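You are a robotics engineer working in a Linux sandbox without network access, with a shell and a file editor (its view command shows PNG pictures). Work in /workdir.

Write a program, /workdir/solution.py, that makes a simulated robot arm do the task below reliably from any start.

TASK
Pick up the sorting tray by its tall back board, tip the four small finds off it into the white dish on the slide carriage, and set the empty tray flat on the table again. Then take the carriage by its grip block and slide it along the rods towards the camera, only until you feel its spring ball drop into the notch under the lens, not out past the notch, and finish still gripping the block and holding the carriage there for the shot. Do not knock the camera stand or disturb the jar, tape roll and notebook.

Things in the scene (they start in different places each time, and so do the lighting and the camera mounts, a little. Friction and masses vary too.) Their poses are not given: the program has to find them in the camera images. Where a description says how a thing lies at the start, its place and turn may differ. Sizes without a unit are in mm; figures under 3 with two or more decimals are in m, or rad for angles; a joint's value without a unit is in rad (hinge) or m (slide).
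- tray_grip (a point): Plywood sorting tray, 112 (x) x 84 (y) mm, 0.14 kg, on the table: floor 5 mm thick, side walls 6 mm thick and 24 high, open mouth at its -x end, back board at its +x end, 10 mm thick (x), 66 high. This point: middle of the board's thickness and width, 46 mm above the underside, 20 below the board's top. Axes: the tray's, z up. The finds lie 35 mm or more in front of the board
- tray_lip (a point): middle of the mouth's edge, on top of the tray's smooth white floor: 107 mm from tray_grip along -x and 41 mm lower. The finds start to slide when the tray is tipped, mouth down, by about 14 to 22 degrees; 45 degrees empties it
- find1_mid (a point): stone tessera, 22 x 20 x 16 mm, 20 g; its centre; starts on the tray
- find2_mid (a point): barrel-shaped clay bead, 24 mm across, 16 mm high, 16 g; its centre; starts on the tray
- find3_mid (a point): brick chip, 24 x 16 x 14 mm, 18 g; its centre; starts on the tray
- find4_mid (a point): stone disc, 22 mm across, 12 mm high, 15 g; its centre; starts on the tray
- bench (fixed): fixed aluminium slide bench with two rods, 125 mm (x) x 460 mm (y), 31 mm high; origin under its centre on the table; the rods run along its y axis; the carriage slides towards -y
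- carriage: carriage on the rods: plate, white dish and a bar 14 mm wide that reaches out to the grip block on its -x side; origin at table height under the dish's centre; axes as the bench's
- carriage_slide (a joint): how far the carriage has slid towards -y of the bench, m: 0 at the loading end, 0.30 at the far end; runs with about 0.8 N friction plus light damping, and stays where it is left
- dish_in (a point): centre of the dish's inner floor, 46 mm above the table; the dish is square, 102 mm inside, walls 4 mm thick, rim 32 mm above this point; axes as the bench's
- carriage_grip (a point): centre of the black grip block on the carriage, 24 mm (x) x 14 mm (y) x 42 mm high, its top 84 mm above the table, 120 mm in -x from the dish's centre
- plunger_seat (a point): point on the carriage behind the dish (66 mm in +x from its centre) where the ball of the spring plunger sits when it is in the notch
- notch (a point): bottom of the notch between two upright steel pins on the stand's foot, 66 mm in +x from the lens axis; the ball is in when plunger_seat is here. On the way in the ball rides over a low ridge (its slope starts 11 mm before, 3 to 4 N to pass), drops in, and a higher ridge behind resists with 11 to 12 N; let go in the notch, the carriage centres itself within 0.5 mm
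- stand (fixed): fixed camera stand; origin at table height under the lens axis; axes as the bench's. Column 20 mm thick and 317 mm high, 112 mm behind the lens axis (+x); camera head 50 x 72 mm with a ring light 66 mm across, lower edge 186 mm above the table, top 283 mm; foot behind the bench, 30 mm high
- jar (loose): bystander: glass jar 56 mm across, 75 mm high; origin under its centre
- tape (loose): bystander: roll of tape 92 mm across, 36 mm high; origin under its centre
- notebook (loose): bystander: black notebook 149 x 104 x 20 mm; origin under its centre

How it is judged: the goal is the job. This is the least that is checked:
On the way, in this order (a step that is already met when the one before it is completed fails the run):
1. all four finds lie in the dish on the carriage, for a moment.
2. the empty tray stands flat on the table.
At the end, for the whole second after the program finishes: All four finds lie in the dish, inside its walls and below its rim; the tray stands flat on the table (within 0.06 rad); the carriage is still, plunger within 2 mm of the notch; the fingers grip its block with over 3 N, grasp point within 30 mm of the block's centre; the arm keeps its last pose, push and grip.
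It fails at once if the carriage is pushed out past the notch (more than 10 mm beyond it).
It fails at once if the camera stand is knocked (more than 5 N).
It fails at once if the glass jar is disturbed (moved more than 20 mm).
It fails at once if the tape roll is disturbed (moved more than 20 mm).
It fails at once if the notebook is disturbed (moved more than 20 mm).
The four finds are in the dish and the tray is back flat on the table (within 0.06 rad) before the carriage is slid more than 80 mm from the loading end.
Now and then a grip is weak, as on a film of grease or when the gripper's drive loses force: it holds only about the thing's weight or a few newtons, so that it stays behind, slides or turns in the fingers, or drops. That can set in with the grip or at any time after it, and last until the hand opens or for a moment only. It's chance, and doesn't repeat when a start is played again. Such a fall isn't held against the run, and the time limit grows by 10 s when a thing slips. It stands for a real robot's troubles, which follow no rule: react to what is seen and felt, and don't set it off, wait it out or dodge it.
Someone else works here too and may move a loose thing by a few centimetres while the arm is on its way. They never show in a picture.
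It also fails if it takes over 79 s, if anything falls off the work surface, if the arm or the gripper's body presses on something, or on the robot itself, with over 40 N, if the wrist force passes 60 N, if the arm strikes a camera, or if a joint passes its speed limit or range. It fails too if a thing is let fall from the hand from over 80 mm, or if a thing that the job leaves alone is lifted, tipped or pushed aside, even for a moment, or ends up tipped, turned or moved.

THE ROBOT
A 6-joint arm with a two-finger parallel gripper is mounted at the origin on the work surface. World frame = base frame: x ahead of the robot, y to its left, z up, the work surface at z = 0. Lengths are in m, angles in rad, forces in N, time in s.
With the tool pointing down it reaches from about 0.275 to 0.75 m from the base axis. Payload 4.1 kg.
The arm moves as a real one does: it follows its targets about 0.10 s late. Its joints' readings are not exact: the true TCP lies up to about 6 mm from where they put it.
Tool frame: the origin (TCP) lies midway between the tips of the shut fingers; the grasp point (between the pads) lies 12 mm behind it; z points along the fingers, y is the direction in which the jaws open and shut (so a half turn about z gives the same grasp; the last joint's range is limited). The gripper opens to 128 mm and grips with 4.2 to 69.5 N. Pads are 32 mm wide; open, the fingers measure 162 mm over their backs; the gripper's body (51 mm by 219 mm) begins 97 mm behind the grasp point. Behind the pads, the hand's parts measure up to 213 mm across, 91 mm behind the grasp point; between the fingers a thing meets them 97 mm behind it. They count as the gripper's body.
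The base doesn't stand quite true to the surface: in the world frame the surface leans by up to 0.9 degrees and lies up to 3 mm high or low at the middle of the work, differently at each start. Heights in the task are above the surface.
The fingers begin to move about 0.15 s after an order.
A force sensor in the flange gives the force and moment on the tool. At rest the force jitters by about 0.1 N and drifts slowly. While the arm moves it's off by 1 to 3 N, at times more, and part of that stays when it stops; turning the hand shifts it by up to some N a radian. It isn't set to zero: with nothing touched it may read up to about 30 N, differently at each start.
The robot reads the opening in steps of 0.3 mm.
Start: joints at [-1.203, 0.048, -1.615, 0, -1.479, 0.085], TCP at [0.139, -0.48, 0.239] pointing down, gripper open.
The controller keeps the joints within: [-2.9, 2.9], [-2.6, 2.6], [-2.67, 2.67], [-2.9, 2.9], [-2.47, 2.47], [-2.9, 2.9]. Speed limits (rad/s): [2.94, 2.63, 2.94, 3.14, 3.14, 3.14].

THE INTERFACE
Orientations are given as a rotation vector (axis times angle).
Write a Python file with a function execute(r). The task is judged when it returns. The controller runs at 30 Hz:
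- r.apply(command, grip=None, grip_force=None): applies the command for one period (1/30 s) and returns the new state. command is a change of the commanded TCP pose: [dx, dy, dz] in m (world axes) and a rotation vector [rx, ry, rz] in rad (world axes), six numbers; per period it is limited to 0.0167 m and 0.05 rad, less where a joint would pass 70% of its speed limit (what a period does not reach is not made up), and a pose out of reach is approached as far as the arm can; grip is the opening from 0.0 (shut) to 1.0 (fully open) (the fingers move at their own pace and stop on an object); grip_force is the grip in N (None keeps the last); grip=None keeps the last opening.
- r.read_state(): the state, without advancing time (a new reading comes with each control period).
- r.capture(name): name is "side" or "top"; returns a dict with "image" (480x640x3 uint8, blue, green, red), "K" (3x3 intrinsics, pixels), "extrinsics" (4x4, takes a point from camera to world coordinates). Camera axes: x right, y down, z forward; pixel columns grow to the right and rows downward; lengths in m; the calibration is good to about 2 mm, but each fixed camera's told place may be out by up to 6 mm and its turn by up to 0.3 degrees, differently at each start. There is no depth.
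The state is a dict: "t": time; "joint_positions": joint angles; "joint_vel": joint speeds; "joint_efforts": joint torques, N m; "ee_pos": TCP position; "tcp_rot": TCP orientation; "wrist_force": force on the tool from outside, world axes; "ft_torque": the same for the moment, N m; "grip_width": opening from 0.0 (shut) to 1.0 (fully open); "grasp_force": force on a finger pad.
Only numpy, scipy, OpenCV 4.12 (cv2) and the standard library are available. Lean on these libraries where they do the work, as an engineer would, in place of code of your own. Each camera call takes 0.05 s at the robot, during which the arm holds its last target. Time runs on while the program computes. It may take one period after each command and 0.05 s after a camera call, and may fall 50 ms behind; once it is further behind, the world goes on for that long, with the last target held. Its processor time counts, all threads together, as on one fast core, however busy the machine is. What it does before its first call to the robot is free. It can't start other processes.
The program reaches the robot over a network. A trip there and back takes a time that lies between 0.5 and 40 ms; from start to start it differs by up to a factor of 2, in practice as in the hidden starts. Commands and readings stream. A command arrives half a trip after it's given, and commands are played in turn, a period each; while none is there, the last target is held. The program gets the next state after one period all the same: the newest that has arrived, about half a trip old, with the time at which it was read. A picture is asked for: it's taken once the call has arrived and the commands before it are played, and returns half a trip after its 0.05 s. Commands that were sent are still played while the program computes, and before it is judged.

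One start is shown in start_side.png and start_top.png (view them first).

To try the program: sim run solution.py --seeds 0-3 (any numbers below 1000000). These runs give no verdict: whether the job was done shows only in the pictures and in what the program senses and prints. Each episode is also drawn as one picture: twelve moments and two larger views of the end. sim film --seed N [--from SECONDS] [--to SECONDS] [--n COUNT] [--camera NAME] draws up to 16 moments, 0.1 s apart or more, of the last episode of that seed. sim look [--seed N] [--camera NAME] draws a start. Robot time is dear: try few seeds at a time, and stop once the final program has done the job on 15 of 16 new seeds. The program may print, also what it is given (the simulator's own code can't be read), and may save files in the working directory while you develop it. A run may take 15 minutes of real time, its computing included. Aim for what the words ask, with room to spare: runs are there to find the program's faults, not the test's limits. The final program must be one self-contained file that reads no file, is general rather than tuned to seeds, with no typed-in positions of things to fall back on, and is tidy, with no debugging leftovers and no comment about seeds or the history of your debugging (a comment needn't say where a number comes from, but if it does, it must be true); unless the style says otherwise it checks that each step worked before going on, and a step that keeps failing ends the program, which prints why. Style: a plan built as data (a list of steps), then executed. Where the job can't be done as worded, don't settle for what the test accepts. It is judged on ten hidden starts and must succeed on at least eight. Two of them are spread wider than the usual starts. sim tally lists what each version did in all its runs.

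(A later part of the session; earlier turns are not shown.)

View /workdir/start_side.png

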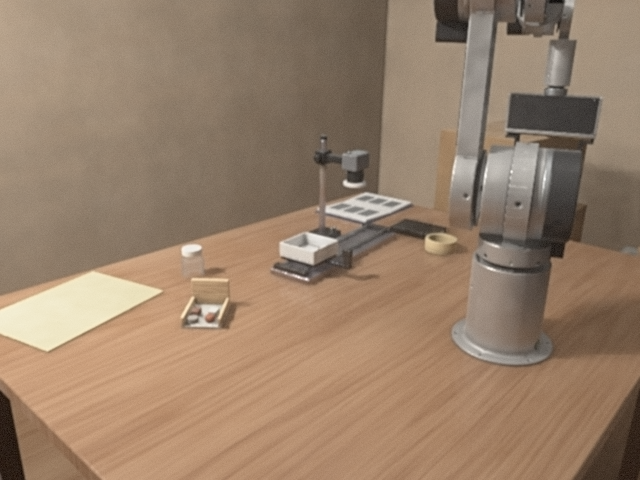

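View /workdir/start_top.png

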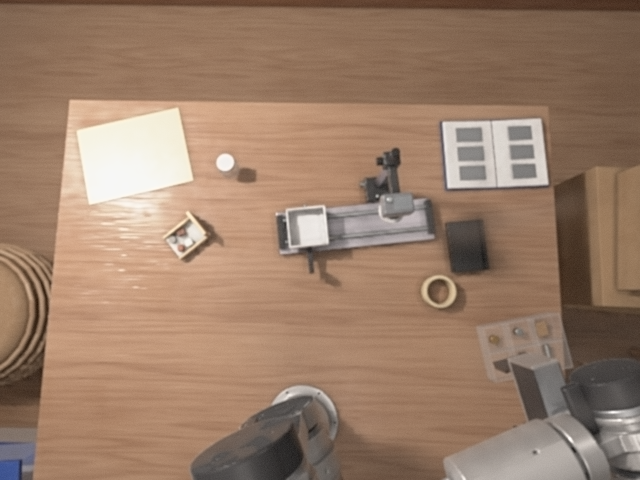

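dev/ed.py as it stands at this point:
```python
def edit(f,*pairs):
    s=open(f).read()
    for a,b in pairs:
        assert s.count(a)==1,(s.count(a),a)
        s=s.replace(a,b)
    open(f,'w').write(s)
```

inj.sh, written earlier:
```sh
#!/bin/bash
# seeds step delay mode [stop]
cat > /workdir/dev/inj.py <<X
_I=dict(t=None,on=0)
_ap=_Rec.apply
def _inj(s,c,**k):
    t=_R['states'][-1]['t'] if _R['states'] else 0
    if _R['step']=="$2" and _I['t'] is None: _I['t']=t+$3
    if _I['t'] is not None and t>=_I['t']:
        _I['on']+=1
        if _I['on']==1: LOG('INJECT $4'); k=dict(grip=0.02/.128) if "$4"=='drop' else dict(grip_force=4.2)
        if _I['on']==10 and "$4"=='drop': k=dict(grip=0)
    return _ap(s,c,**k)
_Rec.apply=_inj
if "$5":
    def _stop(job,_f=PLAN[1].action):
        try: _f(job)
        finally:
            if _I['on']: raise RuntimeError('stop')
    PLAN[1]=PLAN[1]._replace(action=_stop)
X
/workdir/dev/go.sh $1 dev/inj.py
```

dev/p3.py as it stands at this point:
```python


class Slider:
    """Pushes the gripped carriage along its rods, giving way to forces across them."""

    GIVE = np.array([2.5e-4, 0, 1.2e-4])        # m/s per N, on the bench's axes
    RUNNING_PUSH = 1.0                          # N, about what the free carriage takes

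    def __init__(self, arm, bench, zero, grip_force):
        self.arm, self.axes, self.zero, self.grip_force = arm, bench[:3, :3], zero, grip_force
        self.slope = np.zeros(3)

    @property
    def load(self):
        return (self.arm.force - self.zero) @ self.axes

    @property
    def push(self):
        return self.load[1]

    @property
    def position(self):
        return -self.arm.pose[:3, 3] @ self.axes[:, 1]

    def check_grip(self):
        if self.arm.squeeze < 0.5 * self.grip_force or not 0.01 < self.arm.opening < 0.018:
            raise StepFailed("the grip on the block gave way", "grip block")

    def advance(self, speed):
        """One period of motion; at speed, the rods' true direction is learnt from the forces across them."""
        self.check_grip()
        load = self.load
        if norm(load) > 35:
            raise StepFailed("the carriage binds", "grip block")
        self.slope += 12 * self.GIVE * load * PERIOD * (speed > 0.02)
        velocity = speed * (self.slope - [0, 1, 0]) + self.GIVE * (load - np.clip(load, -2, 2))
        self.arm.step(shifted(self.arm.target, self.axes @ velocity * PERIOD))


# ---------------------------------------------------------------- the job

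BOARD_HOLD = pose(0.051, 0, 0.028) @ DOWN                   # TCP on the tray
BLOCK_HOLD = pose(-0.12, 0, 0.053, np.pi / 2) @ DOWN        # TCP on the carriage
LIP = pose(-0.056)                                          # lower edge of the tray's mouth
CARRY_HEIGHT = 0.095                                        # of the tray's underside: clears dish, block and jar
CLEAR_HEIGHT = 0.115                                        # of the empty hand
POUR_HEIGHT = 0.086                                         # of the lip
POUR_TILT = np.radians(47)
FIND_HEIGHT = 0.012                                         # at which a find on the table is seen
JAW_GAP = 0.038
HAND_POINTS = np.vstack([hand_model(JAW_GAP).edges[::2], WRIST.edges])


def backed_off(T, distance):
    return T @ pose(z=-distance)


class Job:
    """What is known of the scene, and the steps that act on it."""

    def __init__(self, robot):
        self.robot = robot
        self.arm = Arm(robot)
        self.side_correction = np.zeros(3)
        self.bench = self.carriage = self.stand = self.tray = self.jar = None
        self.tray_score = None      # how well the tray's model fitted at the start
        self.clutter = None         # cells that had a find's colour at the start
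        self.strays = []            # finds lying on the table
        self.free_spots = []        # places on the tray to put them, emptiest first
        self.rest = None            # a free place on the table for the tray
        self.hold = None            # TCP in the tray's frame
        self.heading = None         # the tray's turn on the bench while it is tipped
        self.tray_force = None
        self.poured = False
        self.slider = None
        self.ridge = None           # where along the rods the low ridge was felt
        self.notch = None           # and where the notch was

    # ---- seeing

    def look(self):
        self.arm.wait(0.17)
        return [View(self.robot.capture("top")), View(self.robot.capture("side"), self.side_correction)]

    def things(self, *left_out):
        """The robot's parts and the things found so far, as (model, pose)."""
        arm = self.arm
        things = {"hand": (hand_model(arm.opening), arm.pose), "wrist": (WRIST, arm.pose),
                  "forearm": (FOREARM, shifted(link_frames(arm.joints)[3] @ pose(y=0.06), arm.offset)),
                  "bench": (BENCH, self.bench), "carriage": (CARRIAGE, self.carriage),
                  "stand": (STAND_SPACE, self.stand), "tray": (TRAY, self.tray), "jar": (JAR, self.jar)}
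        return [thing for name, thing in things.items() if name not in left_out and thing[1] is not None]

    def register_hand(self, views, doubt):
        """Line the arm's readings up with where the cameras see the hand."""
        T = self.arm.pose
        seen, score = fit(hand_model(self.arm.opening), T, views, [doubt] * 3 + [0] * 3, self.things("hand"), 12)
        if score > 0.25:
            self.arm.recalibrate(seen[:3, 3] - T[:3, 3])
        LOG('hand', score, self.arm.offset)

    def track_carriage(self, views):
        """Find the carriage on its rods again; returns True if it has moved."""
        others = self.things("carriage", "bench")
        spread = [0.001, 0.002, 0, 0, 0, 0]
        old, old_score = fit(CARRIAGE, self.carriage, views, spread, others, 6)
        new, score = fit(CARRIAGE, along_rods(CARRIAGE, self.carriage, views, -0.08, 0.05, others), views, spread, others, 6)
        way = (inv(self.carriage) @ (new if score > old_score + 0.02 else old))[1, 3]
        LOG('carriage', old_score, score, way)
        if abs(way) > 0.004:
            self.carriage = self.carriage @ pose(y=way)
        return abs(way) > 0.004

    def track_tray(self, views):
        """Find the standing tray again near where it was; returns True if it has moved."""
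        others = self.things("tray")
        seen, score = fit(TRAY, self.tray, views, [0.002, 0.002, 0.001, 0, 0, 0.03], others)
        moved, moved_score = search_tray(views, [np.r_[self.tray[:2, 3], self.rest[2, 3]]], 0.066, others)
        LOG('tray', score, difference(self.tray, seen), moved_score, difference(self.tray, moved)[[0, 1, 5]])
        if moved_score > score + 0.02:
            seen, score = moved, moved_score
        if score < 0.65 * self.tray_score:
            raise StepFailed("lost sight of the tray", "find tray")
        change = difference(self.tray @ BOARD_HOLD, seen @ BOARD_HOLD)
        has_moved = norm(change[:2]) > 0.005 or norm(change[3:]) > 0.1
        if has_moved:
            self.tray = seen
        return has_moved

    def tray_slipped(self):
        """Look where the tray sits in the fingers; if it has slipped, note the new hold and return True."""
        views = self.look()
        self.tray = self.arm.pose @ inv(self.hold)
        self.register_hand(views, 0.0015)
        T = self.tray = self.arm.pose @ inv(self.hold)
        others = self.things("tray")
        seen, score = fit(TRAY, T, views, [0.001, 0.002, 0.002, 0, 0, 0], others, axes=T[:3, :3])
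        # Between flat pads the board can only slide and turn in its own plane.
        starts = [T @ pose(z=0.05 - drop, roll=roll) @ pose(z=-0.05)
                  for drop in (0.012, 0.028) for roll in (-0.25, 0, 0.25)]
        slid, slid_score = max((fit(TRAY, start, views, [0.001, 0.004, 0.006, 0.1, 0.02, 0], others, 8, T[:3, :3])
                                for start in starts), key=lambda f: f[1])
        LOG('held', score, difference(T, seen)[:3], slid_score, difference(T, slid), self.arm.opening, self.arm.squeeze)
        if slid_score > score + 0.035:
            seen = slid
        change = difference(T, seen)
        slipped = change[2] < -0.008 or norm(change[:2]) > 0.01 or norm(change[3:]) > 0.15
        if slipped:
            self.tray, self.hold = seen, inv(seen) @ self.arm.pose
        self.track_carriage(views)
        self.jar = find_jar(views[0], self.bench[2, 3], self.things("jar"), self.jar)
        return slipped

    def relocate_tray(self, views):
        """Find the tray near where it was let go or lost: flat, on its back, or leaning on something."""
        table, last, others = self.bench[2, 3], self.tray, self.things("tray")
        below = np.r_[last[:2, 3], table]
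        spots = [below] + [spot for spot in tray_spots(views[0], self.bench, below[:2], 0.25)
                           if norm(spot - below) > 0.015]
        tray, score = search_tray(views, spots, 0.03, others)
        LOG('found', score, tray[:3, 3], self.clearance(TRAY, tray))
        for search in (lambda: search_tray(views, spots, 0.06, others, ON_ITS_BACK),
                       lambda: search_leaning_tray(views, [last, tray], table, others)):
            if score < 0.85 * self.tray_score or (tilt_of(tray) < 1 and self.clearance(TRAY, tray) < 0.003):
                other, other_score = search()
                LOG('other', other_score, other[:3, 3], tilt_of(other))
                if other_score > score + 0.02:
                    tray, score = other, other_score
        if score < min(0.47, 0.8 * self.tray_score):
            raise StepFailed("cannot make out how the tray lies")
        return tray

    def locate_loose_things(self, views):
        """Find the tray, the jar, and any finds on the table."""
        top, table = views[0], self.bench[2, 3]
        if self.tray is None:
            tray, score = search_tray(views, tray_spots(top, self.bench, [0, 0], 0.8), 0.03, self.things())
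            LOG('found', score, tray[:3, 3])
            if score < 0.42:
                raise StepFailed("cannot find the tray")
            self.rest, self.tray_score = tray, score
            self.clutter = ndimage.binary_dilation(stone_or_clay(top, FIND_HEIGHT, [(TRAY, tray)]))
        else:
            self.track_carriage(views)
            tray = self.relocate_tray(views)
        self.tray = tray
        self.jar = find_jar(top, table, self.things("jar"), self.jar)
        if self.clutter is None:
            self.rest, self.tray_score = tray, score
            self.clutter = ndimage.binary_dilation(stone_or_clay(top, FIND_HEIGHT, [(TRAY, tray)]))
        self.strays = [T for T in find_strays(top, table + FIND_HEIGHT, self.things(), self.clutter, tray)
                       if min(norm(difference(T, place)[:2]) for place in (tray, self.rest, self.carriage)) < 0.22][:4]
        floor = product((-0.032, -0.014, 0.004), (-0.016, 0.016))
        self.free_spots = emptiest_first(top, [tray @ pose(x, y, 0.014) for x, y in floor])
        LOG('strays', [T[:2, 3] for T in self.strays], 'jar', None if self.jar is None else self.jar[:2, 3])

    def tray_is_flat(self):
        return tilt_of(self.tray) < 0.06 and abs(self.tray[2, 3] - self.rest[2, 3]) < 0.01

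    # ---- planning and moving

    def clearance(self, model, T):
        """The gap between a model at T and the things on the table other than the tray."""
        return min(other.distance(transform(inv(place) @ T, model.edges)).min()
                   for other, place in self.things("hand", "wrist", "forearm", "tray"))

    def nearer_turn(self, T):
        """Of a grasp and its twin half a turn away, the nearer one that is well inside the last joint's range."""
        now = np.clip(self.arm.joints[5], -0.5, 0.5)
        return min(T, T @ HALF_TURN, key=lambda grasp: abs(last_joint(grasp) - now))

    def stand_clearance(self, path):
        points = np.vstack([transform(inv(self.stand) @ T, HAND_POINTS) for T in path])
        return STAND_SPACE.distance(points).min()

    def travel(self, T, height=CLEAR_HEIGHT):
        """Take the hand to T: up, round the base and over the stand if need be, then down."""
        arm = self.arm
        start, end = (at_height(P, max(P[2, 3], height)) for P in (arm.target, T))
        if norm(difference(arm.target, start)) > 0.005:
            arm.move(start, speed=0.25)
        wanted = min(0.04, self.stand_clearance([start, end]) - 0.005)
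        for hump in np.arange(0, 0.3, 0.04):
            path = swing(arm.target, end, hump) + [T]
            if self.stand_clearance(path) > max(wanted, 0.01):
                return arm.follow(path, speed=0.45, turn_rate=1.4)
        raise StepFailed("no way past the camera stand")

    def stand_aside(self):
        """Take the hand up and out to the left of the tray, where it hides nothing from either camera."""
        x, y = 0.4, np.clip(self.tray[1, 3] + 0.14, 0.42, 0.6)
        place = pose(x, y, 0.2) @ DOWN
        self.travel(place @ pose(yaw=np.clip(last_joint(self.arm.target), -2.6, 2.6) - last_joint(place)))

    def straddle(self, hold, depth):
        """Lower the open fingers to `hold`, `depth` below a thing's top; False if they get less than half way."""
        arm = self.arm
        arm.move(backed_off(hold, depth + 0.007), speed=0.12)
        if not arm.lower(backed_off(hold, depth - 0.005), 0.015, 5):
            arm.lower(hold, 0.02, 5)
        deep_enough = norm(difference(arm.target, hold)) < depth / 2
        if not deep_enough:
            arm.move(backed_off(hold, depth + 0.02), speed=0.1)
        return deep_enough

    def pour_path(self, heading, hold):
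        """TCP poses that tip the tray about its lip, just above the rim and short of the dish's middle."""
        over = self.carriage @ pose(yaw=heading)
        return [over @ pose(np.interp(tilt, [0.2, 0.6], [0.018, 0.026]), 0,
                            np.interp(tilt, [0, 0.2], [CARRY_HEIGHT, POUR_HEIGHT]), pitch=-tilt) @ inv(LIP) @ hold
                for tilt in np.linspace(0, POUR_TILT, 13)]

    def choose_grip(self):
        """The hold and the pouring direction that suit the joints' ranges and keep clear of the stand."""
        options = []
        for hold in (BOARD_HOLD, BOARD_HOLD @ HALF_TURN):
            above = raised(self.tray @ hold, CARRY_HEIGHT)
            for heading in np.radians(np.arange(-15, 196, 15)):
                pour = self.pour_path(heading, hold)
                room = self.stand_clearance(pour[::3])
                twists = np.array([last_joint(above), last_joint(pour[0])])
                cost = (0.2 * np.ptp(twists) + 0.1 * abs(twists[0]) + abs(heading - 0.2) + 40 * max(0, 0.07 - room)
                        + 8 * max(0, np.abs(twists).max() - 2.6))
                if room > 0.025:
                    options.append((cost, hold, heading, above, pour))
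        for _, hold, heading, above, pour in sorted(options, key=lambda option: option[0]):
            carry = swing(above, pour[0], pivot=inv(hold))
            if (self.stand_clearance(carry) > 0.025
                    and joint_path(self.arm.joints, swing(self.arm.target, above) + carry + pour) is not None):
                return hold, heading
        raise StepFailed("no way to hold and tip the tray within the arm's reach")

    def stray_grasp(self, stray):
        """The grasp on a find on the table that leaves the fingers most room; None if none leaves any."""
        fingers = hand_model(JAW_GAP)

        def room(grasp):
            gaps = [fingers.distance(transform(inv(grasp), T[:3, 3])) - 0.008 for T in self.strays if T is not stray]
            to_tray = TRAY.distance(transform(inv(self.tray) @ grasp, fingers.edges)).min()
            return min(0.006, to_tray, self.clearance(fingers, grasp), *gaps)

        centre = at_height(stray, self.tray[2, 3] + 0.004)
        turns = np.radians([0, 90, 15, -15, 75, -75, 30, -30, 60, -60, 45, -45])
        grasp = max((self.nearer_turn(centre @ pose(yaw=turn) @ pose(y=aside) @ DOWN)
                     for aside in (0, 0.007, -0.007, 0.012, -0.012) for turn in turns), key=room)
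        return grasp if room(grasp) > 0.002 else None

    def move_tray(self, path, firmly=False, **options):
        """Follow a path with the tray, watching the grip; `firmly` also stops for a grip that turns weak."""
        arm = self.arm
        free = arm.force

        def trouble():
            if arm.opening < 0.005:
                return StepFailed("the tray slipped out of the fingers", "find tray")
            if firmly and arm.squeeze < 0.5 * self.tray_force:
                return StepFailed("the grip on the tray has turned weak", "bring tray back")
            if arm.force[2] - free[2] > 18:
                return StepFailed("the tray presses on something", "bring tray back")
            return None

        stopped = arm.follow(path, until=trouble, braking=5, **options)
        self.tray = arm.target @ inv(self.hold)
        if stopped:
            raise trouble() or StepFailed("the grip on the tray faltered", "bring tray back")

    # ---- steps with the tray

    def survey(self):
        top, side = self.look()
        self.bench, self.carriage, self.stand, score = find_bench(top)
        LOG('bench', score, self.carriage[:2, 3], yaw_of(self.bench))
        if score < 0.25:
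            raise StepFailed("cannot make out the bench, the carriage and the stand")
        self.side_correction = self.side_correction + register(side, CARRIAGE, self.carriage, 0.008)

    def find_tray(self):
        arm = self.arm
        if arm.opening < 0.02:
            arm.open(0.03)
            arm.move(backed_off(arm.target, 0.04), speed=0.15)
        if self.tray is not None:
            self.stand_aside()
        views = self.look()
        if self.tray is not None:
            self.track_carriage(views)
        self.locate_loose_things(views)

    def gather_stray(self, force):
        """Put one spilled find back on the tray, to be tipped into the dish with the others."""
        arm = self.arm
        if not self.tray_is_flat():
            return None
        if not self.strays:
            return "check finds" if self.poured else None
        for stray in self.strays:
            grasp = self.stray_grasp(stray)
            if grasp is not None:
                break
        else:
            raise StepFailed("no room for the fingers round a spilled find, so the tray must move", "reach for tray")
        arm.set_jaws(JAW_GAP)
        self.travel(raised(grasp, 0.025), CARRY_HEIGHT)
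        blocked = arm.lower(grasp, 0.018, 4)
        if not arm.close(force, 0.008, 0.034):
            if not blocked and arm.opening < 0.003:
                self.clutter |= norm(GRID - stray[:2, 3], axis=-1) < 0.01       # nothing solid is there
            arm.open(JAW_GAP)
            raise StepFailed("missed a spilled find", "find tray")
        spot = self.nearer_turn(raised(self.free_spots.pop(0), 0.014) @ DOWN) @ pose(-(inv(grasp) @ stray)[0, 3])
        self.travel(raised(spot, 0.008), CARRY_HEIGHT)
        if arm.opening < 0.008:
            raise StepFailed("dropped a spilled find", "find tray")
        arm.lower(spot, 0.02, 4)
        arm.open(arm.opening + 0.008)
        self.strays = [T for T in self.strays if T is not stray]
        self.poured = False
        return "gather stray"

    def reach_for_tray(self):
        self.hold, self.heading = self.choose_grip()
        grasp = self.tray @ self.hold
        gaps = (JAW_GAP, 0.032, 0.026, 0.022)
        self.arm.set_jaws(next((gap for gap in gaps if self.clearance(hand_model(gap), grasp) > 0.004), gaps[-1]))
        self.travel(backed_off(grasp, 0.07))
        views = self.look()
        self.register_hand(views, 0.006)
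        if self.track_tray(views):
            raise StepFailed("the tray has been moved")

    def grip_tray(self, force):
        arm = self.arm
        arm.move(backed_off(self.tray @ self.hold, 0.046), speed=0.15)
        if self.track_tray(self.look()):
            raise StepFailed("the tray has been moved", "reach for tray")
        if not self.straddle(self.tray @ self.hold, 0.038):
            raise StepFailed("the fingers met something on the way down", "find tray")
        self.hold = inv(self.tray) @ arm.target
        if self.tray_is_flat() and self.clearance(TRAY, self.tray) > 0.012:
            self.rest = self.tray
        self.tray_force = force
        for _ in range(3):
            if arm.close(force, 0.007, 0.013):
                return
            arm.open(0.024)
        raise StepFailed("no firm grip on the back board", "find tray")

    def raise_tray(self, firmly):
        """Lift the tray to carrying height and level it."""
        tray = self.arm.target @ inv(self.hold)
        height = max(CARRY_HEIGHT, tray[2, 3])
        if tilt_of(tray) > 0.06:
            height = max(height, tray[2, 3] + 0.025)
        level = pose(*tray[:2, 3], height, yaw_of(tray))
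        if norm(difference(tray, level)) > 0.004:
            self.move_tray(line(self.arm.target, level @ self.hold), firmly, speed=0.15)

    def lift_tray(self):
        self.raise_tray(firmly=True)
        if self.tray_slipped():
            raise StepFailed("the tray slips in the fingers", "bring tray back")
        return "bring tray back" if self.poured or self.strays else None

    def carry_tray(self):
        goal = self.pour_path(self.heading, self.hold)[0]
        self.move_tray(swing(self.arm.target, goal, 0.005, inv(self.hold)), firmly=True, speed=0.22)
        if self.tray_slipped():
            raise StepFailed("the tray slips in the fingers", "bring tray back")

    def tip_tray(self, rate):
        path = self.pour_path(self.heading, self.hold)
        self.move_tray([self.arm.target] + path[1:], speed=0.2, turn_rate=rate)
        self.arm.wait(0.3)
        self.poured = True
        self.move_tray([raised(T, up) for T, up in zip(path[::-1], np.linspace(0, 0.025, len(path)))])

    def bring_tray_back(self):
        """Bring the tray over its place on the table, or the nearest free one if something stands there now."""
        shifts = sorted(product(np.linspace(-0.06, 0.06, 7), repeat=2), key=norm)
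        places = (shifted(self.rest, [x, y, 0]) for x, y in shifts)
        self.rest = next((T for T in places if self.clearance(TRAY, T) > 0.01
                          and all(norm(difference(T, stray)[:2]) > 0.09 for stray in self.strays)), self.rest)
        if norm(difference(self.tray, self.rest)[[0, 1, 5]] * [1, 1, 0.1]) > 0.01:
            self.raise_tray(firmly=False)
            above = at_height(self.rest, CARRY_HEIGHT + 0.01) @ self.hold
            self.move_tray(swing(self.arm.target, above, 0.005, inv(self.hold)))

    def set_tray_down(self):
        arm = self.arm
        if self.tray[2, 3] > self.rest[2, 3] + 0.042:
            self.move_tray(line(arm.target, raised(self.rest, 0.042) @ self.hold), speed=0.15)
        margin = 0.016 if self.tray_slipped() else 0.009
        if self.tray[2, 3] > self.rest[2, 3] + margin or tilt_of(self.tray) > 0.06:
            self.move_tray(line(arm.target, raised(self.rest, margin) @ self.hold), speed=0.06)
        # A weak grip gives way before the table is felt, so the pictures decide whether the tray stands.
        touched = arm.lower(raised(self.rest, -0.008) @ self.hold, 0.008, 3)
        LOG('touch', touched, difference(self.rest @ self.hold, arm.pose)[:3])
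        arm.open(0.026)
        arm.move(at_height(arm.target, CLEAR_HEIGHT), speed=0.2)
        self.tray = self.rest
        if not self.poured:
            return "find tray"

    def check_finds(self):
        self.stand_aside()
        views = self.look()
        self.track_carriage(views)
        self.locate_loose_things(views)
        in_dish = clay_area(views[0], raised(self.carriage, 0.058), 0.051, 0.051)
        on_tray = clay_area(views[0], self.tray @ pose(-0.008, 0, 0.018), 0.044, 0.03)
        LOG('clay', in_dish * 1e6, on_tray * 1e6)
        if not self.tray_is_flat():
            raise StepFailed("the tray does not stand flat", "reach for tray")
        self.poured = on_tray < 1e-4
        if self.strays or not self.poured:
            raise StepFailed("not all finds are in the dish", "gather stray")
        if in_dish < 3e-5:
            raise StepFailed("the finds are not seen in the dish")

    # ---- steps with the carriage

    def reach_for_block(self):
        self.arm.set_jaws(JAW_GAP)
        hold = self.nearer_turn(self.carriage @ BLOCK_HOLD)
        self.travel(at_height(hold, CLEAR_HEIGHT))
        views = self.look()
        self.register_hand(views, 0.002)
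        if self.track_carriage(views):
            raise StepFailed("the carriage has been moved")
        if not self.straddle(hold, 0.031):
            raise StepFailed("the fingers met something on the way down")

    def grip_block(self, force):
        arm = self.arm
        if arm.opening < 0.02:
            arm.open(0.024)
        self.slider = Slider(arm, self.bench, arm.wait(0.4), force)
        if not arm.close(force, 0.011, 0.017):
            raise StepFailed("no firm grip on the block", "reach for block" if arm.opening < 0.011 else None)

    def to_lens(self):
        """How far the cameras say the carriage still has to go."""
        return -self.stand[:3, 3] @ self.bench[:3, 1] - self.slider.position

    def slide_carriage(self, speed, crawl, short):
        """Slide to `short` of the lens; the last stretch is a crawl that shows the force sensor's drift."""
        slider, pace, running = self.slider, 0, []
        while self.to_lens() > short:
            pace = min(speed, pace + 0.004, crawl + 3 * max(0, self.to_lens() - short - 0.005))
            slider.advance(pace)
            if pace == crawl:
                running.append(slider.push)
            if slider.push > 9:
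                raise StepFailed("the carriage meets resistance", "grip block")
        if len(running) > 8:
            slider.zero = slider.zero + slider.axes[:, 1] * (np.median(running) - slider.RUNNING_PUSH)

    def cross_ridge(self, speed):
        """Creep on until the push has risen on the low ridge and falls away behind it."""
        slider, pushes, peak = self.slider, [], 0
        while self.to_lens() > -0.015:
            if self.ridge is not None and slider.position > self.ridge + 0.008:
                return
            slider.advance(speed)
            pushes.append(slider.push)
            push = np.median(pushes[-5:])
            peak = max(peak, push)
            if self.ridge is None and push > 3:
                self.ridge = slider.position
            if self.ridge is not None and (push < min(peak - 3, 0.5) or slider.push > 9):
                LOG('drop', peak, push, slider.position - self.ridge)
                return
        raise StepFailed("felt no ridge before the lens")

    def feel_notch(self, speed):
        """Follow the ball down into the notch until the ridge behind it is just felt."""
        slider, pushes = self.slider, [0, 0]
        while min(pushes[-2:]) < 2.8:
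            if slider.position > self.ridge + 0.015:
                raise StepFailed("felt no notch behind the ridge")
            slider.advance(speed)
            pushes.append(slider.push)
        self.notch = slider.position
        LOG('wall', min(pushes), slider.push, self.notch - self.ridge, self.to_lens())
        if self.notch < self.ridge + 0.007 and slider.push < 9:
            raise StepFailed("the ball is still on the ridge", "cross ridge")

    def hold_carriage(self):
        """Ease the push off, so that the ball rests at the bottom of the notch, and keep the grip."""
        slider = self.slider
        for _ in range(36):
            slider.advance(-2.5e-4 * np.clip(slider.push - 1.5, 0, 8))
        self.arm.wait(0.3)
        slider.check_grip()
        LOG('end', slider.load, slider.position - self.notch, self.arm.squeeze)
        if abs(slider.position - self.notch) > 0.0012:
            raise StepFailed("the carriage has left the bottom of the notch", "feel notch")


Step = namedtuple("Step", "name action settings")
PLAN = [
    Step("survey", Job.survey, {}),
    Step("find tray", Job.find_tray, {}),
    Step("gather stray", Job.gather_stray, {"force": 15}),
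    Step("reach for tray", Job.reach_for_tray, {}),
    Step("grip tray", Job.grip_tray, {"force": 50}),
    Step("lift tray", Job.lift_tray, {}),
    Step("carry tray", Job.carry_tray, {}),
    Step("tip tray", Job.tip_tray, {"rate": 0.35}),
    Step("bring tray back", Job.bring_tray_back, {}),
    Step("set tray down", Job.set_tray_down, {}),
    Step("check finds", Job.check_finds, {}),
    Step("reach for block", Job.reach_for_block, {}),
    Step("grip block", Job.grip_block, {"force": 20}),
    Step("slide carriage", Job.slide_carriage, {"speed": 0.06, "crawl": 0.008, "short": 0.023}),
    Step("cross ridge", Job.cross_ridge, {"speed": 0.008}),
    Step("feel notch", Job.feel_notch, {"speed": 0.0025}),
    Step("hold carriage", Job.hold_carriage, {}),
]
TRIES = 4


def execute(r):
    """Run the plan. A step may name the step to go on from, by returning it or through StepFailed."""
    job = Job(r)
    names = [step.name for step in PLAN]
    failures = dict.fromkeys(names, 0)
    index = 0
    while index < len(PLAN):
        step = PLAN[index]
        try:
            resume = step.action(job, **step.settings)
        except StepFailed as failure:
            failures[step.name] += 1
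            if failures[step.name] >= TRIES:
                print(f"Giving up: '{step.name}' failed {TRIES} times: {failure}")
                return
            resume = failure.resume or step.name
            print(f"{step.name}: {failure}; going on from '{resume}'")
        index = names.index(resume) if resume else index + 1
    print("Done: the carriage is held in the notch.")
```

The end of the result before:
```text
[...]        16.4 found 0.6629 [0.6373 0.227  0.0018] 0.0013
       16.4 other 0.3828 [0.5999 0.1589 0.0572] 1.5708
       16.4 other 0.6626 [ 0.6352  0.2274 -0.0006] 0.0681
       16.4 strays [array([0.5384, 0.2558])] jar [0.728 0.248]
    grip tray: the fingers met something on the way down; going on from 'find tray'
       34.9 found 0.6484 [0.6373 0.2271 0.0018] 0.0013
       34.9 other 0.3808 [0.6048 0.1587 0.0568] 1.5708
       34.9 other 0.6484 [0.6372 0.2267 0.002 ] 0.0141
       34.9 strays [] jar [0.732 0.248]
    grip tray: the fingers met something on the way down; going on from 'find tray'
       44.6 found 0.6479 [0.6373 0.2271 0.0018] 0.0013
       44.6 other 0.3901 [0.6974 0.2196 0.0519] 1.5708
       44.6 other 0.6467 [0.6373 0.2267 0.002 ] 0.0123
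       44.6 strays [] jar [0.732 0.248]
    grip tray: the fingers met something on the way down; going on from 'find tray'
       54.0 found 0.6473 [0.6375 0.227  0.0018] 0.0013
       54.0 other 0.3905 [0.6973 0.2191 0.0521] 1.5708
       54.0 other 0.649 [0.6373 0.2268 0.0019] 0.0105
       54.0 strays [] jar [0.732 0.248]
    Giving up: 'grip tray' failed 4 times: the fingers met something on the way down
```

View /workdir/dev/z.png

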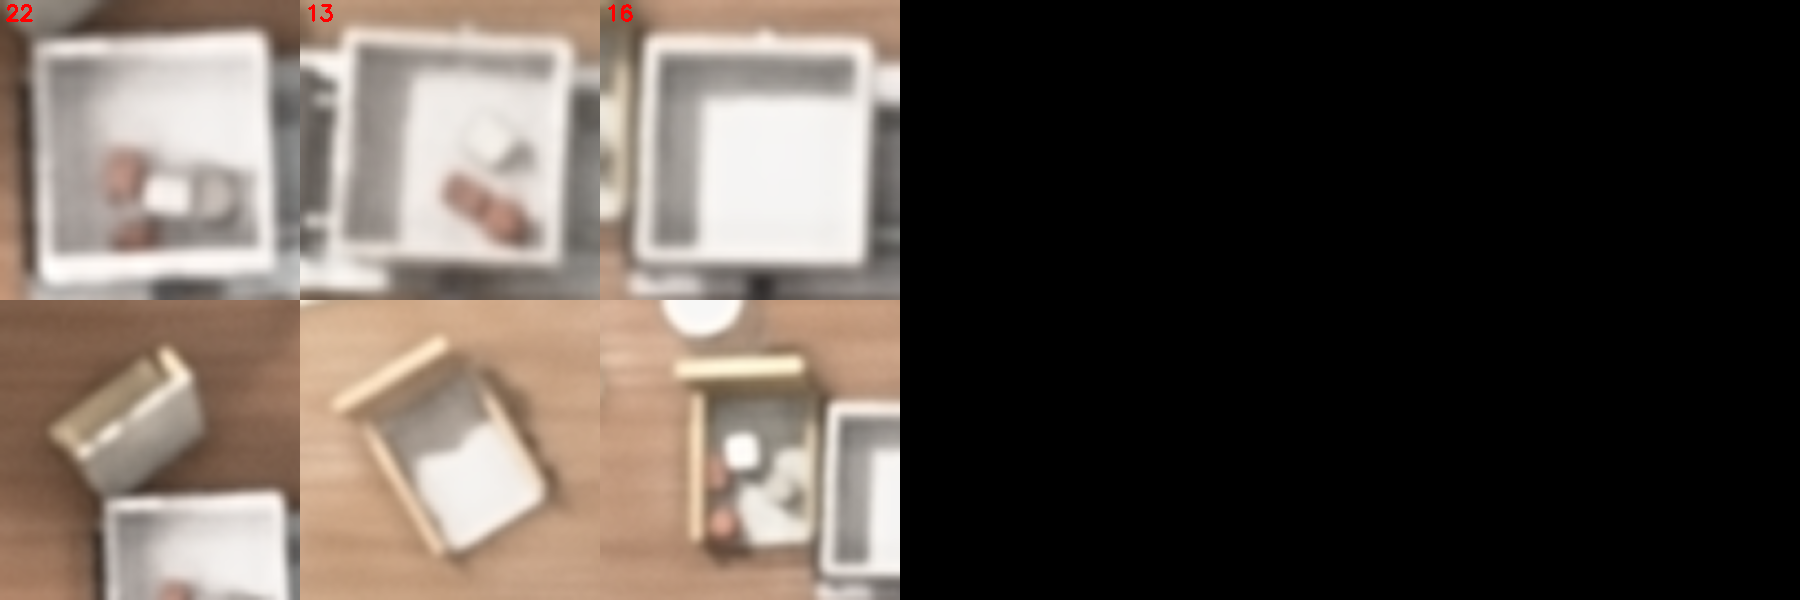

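```bash
cd /workdir/dev
python3 - <<'E'
from ed import edit
edit('p3.py',
("    def choose_grip(self):",'''    def finger_room(self):
        """The most central hold on the board, and the widest gap, with which the fingers clear all else."""
        for aside, gap in product((0, 0.012, -0.012, 0.022, -0.022, 0.03, -0.03), (JAW_GAP, 0.03, 0.024)):
            hold = pose(y=aside) @ BOARD_HOLD
            if self.clearance(hand_model(gap), self.tray @ hold) > 0.004:
                return hold, gap
        raise StepFailed("no room for the fingers round the back board", "find tray")

    def choose_grip(self, place):'''),
("The hold and the pouring direction that suit the joints' ranges and keep clear of the stand.","The hand's turn and the pouring direction that suit the joints' ranges and keep clear of the stand."),
("(BOARD_HOLD, BOARD_HOLD @ HALF_TURN)","(place, place @ HALF_TURN)"),
("""        self.hold, self.heading = self.choose_grip()
        grasp = self.tray @ self.hold
        gaps = (JAW_GAP, 0.032, 0.026, 0.022)
        self.arm.set_jaws(next((gap for gap in gaps if self.clearance(hand_model(gap), grasp) > 0.004), gaps[-1]))
        self.travel(backed_off(grasp, 0.07))
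""","""        place, gap = self.finger_room()
        self.hold, self.heading = self.choose_grip(place)
        self.arm.set_jaws(gap)
        self.travel(backed_off(self.tray @ self.hold, 0.07))
"""),
("if score < 0.85 * self.tray_score or (tilt_of(tray) < 1 and self.clearance(TRAY, tray) < 0.003):","if score < 0.85 * self.tray_score:"),
("other_score > score + 0.02","other_score > score + 0.035"),
("""        self.move_tray([self.arm.target] + path[1:], speed=0.2, turn_rate=rate)
        self.arm.wait(0.3)
        self.poured = True
""","""        try:
            self.move_tray([self.arm.target] + path[1:], speed=0.2, turn_rate=rate)
        finally:
            self.poured = tilt_of(self.tray) > EMPTYING_TILT
        self.arm.wait(0.3)
"""),
("POUR_TILT = ","EMPTYING_TILT = np.radians(45)\nPOUR_TILT = "),
("""        step = PLAN[index]
""","""        step = PLAN[index]
        print(f"{job.arm.state['t']:5.1f} s  {step.name}")
"""),
('''    print("Done: the carriage is held in the notch.")''','''    print(f"Finished: carriage held with {job.arm.squeeze:.0f} N, "
          f"{1000 * (job.slider.position - job.ridge):.1f} mm past the foot of the ridge.")'''),
)
E
cat > build.sh <<'E'
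cd /workdir; cat dev/p1.py dev/p2.py dev/p3.py | grep -v "^ *LOG(" | sed 's/touched = arm.lower(raised(self.rest/arm.lower(raised(self.rest/' > solution.py; python3 -c "import solution"; awk 'length>120{print FILENAME": "NR}' solution.py
E
sh build.sh
F='hand |carriage 0| > |bench|drawn|FILE|1 run|printed|held 0| tray 0| s  '
./inj.sh 16 "carry tray" 1.55 drop | grep -Ev "$F"; cd ..; sed -n '/^class Slider/,$p' solution.py | head -330
```

```text
solution.py: 711
solution.py: 947
seed 16: ran (23.77 s, 3.57 s of it while the program computed)
  peaks (forces smoothed over 0.04 s; joint_speed as a share of its limit): {'wrist_N': 2.94, 'joint_speed': 0.29}
       0.6 found 0.693 [ 0.3905  0.383  -0.0006]
       0.6 strays [] jar [0.728 0.248]
       12.7 INJECT drop
    carry tray: the grip on the tray has turned weak; going on from 'bring tray back'
    bring tray back: the tray slipped out of the fingers; going on from 'find tray'
       16.4 found 0.6723 [0.6294 0.2361 0.001 ] 0.0097
       16.4 strays [] jar [0.728 0.248]
    reach for tray: no room for the fingers round the back board; going on from 'find tray'
       18.2 found 0.6738 [0.6293 0.236  0.001 ] 0.0099
       18.2 strays [] jar [0.728 0.248]
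    reach for tray: no room for the fingers round the back board; going on from 'find tray'
       19.9 found 0.6736 [0.6293 0.236  0.0012] 0.0097
       19.9 strays [] jar [0.728 0.248]
    reach for tray: no room for the fingers round the back board; going on from 'find tray'
       21.7 found 0.6732 [0.6293 0.2359 0.0013] 0.0096
       21.7 strays [] jar [0.728 0.248]
    Giving up: 'reach for tray' failed 4 times: no room for the fingers round the back board
class Slider:
    """Pushes the gripped carriage along its rods, giving way to forces across them."""

    GIVE = np.array([2.5e-4, 0, 1.2e-4])        # m/s per N, on the bench's axes
    RUNNING_PUSH = 1.0                          # N, about what the free carriage takes

    def __init__(self, arm, bench, zero, grip_force):
        self.arm, self.axes, self.zero, self.grip_force = arm, bench[:3, :3], zero, grip_force
        self.slope = np.zeros(3)

    @property
    def load(self):
        return (self.arm.force - self.zero) @ self.axes

    @property
    def push(self):
        return self.load[1]

    @property
    def position(self):
        return -self.arm.pose[:3, 3] @ self.axes[:, 1]

    def check_grip(self):
        if self.arm.squeeze < 0.5 * self.grip_force or not 0.01 < self.arm.opening < 0.018:
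            raise StepFailed("the grip on the block gave way", "grip block")

    def advance(self, speed):
        """One period of motion; at speed, the rods' true direction is learnt from the forces across them."""
        self.check_grip()
        load = self.load
        if norm(load) > 35:
            raise StepFailed("the carriage binds", "grip block")
        self.slope += 12 * self.GIVE * load * PERIOD * (speed > 0.02)
        velocity = speed * (self.slope - [0, 1, 0]) + self.GIVE * (load - np.clip(load, -2, 2))
        self.arm.step(shifted(self.arm.target, self.axes @ velocity * PERIOD))


# ---------------------------------------------------------------- the job

BOARD_HOLD = pose(0.051, 0, 0.028) @ DOWN                   # TCP on the tray
BLOCK_HOLD = pose(-0.12, 0, 0.053, np.pi / 2) @ DOWN        # TCP on the carriage
LIP = pose(-0.056)                                          # lower edge of the tray's mouth
HEEL = pose(0.056)                                          # and of its back
ON_ITS_BACK = pose(z=0.056, pitch=np.pi / 2)
FLOOR_HOLD = pose(-0.03, 0, 0.0025, pitch=-np.pi / 2) @ DOWN    # TCP on a tray that stands on its back
CARRY_HEIGHT = 0.095                                        # of the tray's underside: clears dish, block and jar
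CLEAR_HEIGHT = 0.115                                        # of the empty hand
POUR_HEIGHT = 0.086                                         # of the lip
EMPTYING_TILT = np.radians(45)
POUR_TILT = np.radians(47)
FIND_HEIGHT = 0.012                                         # at which a find on the table is seen
JAW_GAP = 0.038
HAND_POINTS = np.vstack([hand_model(JAW_GAP).edges[::2], WRIST.edges])


def backed_off(T, distance):
    return T @ pose(z=-distance)


class Job:
    """What is known of the scene, and the steps that act on it."""

    def __init__(self, robot):
        self.robot = robot
        self.arm = Arm(robot)
        self.side_correction = np.zeros(3)
        self.bench = self.carriage = self.stand = self.tray = self.jar = None
        self.tray_score = None      # how well the tray's model fitted at the start
        self.clutter = None         # cells that had a find's colour at the start
        self.strays = []            # finds lying on the table
        self.free_spots = []        # places on the tray to put them, emptiest first
        self.rest = None            # a free place on the table for the tray
        self.hold = None            # TCP in the tray's frame
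        self.heading = None         # the tray's turn on the bench while it is tipped
        self.tray_force = None
        self.poured = False
        self.slider = None
        self.ridge = None           # where along the rods the low ridge was felt
        self.notch = None           # and where the notch was

    # ---- seeing

    def look(self):
        self.arm.wait(0.17)
        return [View(self.robot.capture("top")), View(self.robot.capture("side"), self.side_correction)]

    def things(self, *left_out):
        """The robot's parts and the things found so far, as (model, pose)."""
        arm = self.arm
        things = {"hand": (hand_model(arm.opening), arm.pose), "wrist": (WRIST, arm.pose),
                  "forearm": (FOREARM, shifted(link_frames(arm.joints)[3] @ pose(y=0.06), arm.offset)),
                  "bench": (BENCH, self.bench), "carriage": (CARRIAGE, self.carriage),
                  "stand": (STAND_SPACE, self.stand), "tray": (TRAY, self.tray), "jar": (JAR, self.jar)}
        return [thing for name, thing in things.items() if name not in left_out and thing[1] is not None]

    def register_hand(self, views, doubt):
        """Line the arm's readings up with where the cameras see the hand."""
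        T = self.arm.pose
        seen, score = fit(hand_model(self.arm.opening), T, views, [doubt] * 3 + [0] * 3, self.things("hand"), 12)
        if score > 0.25:
            self.arm.recalibrate(seen[:3, 3] - T[:3, 3])

    def track_carriage(self, views):
        """Find the carriage on its rods again; returns True if it has moved."""
        others = self.things("carriage", "bench")
        spread = [0.001, 0.002, 0, 0, 0, 0]
        old, old_score = fit(CARRIAGE, self.carriage, views, spread, others, 6)
        new, score = fit(CARRIAGE, along_rods(CARRIAGE, self.carriage, views, -0.08, 0.05, others), views, spread, others, 6)
        way = (inv(self.carriage) @ (new if score > old_score + 0.02 else old))[1, 3]
        if abs(way) > 0.004:
            self.carriage = self.carriage @ pose(y=way)
        return abs(way) > 0.004

    def track_tray(self, views):
        """Find the standing tray again near where it was; returns True if it has moved."""
        others = self.things("tray")
        seen, score = fit(TRAY, self.tray, views, [0.002, 0.002, 0.001, 0, 0, 0.03], others)
        moved, moved_score = search_tray(views, [np.r_[self.tray[:2, 3], self.rest[2, 3]]], 0.066, others)
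        if moved_score > score + 0.02:
            seen, score = moved, moved_score
        if score < 0.65 * self.tray_score:
            raise StepFailed("lost sight of the tray", "find tray")
        change = difference(self.tray @ BOARD_HOLD, seen @ BOARD_HOLD)
        has_moved = norm(change[:2]) > 0.005 or norm(change[3:]) > 0.1
        if has_moved:
            self.tray = seen
        return has_moved

    def tray_slipped(self):
        """Look where the tray sits in the fingers; if it has slipped, note the new hold and return True."""
        views = self.look()
        self.tray = self.arm.pose @ inv(self.hold)
        self.register_hand(views, 0.0015)
        T = self.tray = self.arm.pose @ inv(self.hold)
        others = self.things("tray")
        seen, score = fit(TRAY, T, views, [0.001, 0.002, 0.002, 0, 0, 0], others, axes=T[:3, :3])
        # Between flat pads the board can only slide and turn in its own plane.
        starts = [T @ pose(z=0.05 - drop, roll=roll) @ pose(z=-0.05)
                  for drop in (0.012, 0.028) for roll in (-0.25, 0, 0.25)]
        slid, slid_score = max((fit(TRAY, start, views, [0.001, 0.004, 0.006, 0.1, 0.02, 0], others, 8, T[:3, :3])
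                                for start in starts), key=lambda f: f[1])
        if slid_score > score + 0.035:
            seen = slid
        change = difference(T, seen)
        slipped = change[2] < -0.008 or norm(change[:2]) > 0.01 or norm(change[3:]) > 0.15
        if slipped:
            self.tray, self.hold = seen, inv(seen) @ self.arm.pose
        elif norm(change[:2]) > 0.004:
            self.hold = inv(shifted(T, [*change[:2], 0])) @ self.arm.pose
        self.track_carriage(views)
        self.jar = find_jar(views[0], self.bench[2, 3], self.things("jar"), self.jar)
        return slipped

    def relocate_tray(self, views):
        """Find the tray near where it was let go or lost: flat, on its back, or leaning on something."""
        table, last, others = self.bench[2, 3], self.tray, self.things("tray")
        below = np.r_[last[:2, 3], table]
        spots = [below] + [spot for spot in tray_spots(views[0], self.bench, below[:2], 0.25)
                           if norm(spot - below) > 0.015]
        tray, score = search_tray(views, spots, 0.03, others)
        for search in (lambda: search_tray(views, spots, 0.06, others, ON_ITS_BACK),
                       lambda: search_leaning_tray(views, [last, tray], table, others)):
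            if score < 0.85 * self.tray_score:
                other, other_score = search()
                if other_score > score + 0.035:
                    tray, score = other, other_score
        if score < min(0.47, 0.8 * self.tray_score):
            raise StepFailed("cannot make out how the tray lies")
        return tray

    def locate_loose_things(self, views):
        """Find the tray, the jar, and any finds on the table."""
        top, table = views[0], self.bench[2, 3]
        if self.tray is None:
            tray, score = search_tray(views, tray_spots(top, self.bench, [0, 0], 0.8), 0.03, self.things())
            if score < 0.42:
                raise StepFailed("cannot find the tray")
            self.rest, self.tray_score = tray, score
            self.clutter = ndimage.binary_dilation(stone_or_clay(top, FIND_HEIGHT, [(TRAY, tray)]))
        else:
            self.track_carriage(views)
            tray = self.relocate_tray(views)
        self.tray = tray
        self.jar = find_jar(top, table, self.things("jar"), self.jar)
        self.strays = [T for T in find_strays(top, table + FIND_HEIGHT, self.things(), self.clutter, tray)
                       if min(norm(difference(T, place)[:2]) for place in (tray, self.rest, self.carriage)) < 0.22][:4]
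        floor = product((-0.032, -0.014, 0.004), (-0.016, 0.016))
        self.free_spots = emptiest_first(top, [tray @ pose(x, y, 0.014) for x, y in floor])

    def tray_is_flat(self):
        return tilt_of(self.tray) < 0.06 and abs(self.tray[2, 3] - self.rest[2, 3]) < 0.01

    # ---- planning and moving

    def clearance(self, model, T):
        """The gap between a model at T and the things on the table other than the tray."""
        return min(other.distance(transform(inv(place) @ T, model.edges)).min()
                   for other, place in self.things("hand", "wrist", "forearm", "tray"))

    def nearer_turn(self, T):
        """Of a grasp and its twin half a turn away, the nearer one that is well inside the last joint's range."""
        now = np.clip(self.arm.joints[5], -0.5, 0.5)
        return min(T, T @ HALF_TURN, key=lambda grasp: abs(last_joint(grasp) - now))

    def stand_clearance(self, path):
        points = np.vstack([transform(inv(self.stand) @ T, HAND_POINTS) for T in path])
        return STAND_SPACE.distance(points).min()

    def travel(self, T, height=CLEAR_HEIGHT):
        """Take the hand to T: up, round the base and over the stand if need be, then down."""
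        arm = self.arm
        start, end = (at_height(P, max(P[2, 3], height)) for P in (arm.target, T))
        if norm(difference(arm.target, start)) > 0.005:
            arm.move(start, speed=0.25)
        wanted = min(0.04, self.stand_clearance([start, end]) - 0.005)
        for hump in np.arange(0, 0.3, 0.04):
            path = swing(arm.target, end, hump) + [T]
            if self.stand_clearance(path) > max(wanted, 0.01):
                return arm.follow(path, speed=0.45, turn_rate=1.4)
        raise StepFailed("no way past the camera stand")

    def stand_aside(self):
        """Take the hand up and out to the left of the tray, where it hides nothing from either camera."""
        x, y = 0.4, np.clip(self.tray[1, 3] + 0.14, 0.42, 0.6)
        place = pose(x, y, 0.2) @ DOWN
        self.travel(place @ pose(yaw=np.clip(last_joint(self.arm.target), -2.6, 2.6) - last_joint(place)))

    def straddle(self, hold, depth):
        """Lower the open fingers to `hold`, `depth` below a thing's top; False if they get less than half way."""
        arm = self.arm
        arm.move(backed_off(hold, depth + 0.007), speed=0.12)
        if not arm.lower(backed_off(hold, depth - 0.005), 0.015, 5):
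            arm.lower(hold, 0.02, 5)
        deep_enough = norm(difference(arm.target, hold)) < depth / 2
        if not deep_enough:
            arm.move(backed_off(hold, depth + 0.02), speed=0.1)
        return deep_enough

    def pour_path(self, heading, hold):
        """TCP poses that tip the tray about its lip, just above the rim and short of the dish's middle."""
        over = self.carriage @ pose(yaw=heading)
        return [over @ pose(np.interp(tilt, [0.2, 0.6], [0.018, 0.026]), 0,
                            np.interp(tilt, [0, 0.2], [CARRY_HEIGHT, POUR_HEIGHT]), pitch=-tilt) @ inv(LIP) @ hold
                for tilt in np.linspace(0, POUR_TILT, 13)]

    def finger_room(self):
        """The most central hold on the board, and the widest gap, with which the fingers clear all else."""
        for aside, gap in product((0, 0.012, -0.012, 0.022, -0.022, 0.03, -0.03), (JAW_GAP, 0.03, 0.024)):
            hold = pose(y=aside) @ BOARD_HOLD
            if self.clearance(hand_model(gap), self.tray @ hold) > 0.004:
                return hold, gap
        raise StepFailed("no room for the fingers round the back board", "find tray")

    def choose_grip(self, place):
        """The hand's turn and the pouring direction that suit the joints' ranges and keep clear of the stand."""
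        options = []
        for hold in (place, place @ HALF_TURN):
            above = raised(self.tray @ hold, CARRY_HEIGHT)
            for heading in np.radians(np.arange(-15, 196, 15)):
                pour = self.pour_path(heading, hold)
                room = self.stand_clearance(pour[::3])
                twists = np.array([last_joint(above), last_joint(pour[0])])
                cost = (0.2 * np.ptp(twists) + 0.1 * abs(twists[0]) + abs(heading - 0.2) + 40 * max(0, 0.07 - room)
                        + 8 * max(0, np.abs(twists).max() - 2.6))
                if room > 0.025:
                    options.append((cost, hold, heading, above, pour))
        for _, hold, heading, above, pour in sorted(options, key=lambda option: option[0]):
            carry = swing(above, pour[0], pivot=inv(hold))
            if (self.stand_clearance(carry) > 0.025
                    and joint_path(self.arm.joints, swing(self.arm.target, above) + carry + pour) is not None):
                return hold, heading
        raise StepFailed("no way to hold and tip the tray within the arm's reach")

    def stray_grasp(self, stray):
        """The grasp on a find on the table that leaves the fingers most room; None if none leaves any."""
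        fingers = hand_model(JAW_GAP)

        def room(grasp):
            gaps = [fingers.distance(transform(inv(grasp), T[:3, 3])) - 0.008 for T in self.strays if T is not stray]
            to_tray = TRAY.distance(transform(inv(self.tray) @ grasp, fingers.edges)).min()
            return min(0.006, to_tray, self.clearance(fingers, grasp), *gaps)

        centre = at_height(stray, self.tray[2, 3] + 0.004)
        turns = np.radians([0, 90, 15, -15, 75, -75, 30, -30, 60, -60, 45, -45])
        grasp = max((self.nearer_turn(centre @ pose(yaw=turn) @ pose(y=aside) @ DOWN)
                     for aside in (0, 0.007, -0.007, 0.012, -0.012) for turn in turns), key=room)
        return grasp if room(grasp) > 0.002 else None

    def move_tray(self, path, firmly=False, **options):
        """Follow a path with the tray, watching the grip; `firmly` also stops for a grip that turns weak."""
        arm = self.arm
        free = arm.force

        def trouble():
            if arm.opening < 0.003:
                return StepFailed("the tray slipped out of the fingers", "find tray")
            if firmly and arm.squeeze < 0.5 * self.tray_force:
                return StepFailed("the grip on the tray has turned weak", "bring tray back")
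            if arm.force[2] - free[2] > 18:
                return StepFailed("the tray presses on something", "bring tray back")
            return None

        stopped = arm.follow(path, until=trouble, braking=5, **options)
        self.tray = arm.target @ inv(self.hold)
        if stopped:
            raise trouble() or StepFailed("the grip on the tray faltered", "bring tray back")

    # ---- steps with the tray

    def survey(self):
        top, side = self.look()
        self.bench, self.carriage, self.stand, score = find_bench(top)
        if score < 0.25:
            raise StepFailed("cannot make out the bench, the carriage and the stand")
        self.side_correction = self.side_correction + register(side, CARRIAGE, self.carriage, 0.008)

    def find_tray(self):
        arm = self.arm
        if arm.opening < 0.02:
            arm.open(0.03)
            arm.move(backed_off(arm.target, 0.04), speed=0.15)
        if self.tray is not None:
            self.stand_aside()
        self.locate_loose_things(self.look())

    def right_tray(self, force, lean):
        """Take a tray that has landed on its back by its floor, lean it over its free place and let it settle."""
        arm = self.arm
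        if tilt_of(self.tray) < 0.8:
            return None
```

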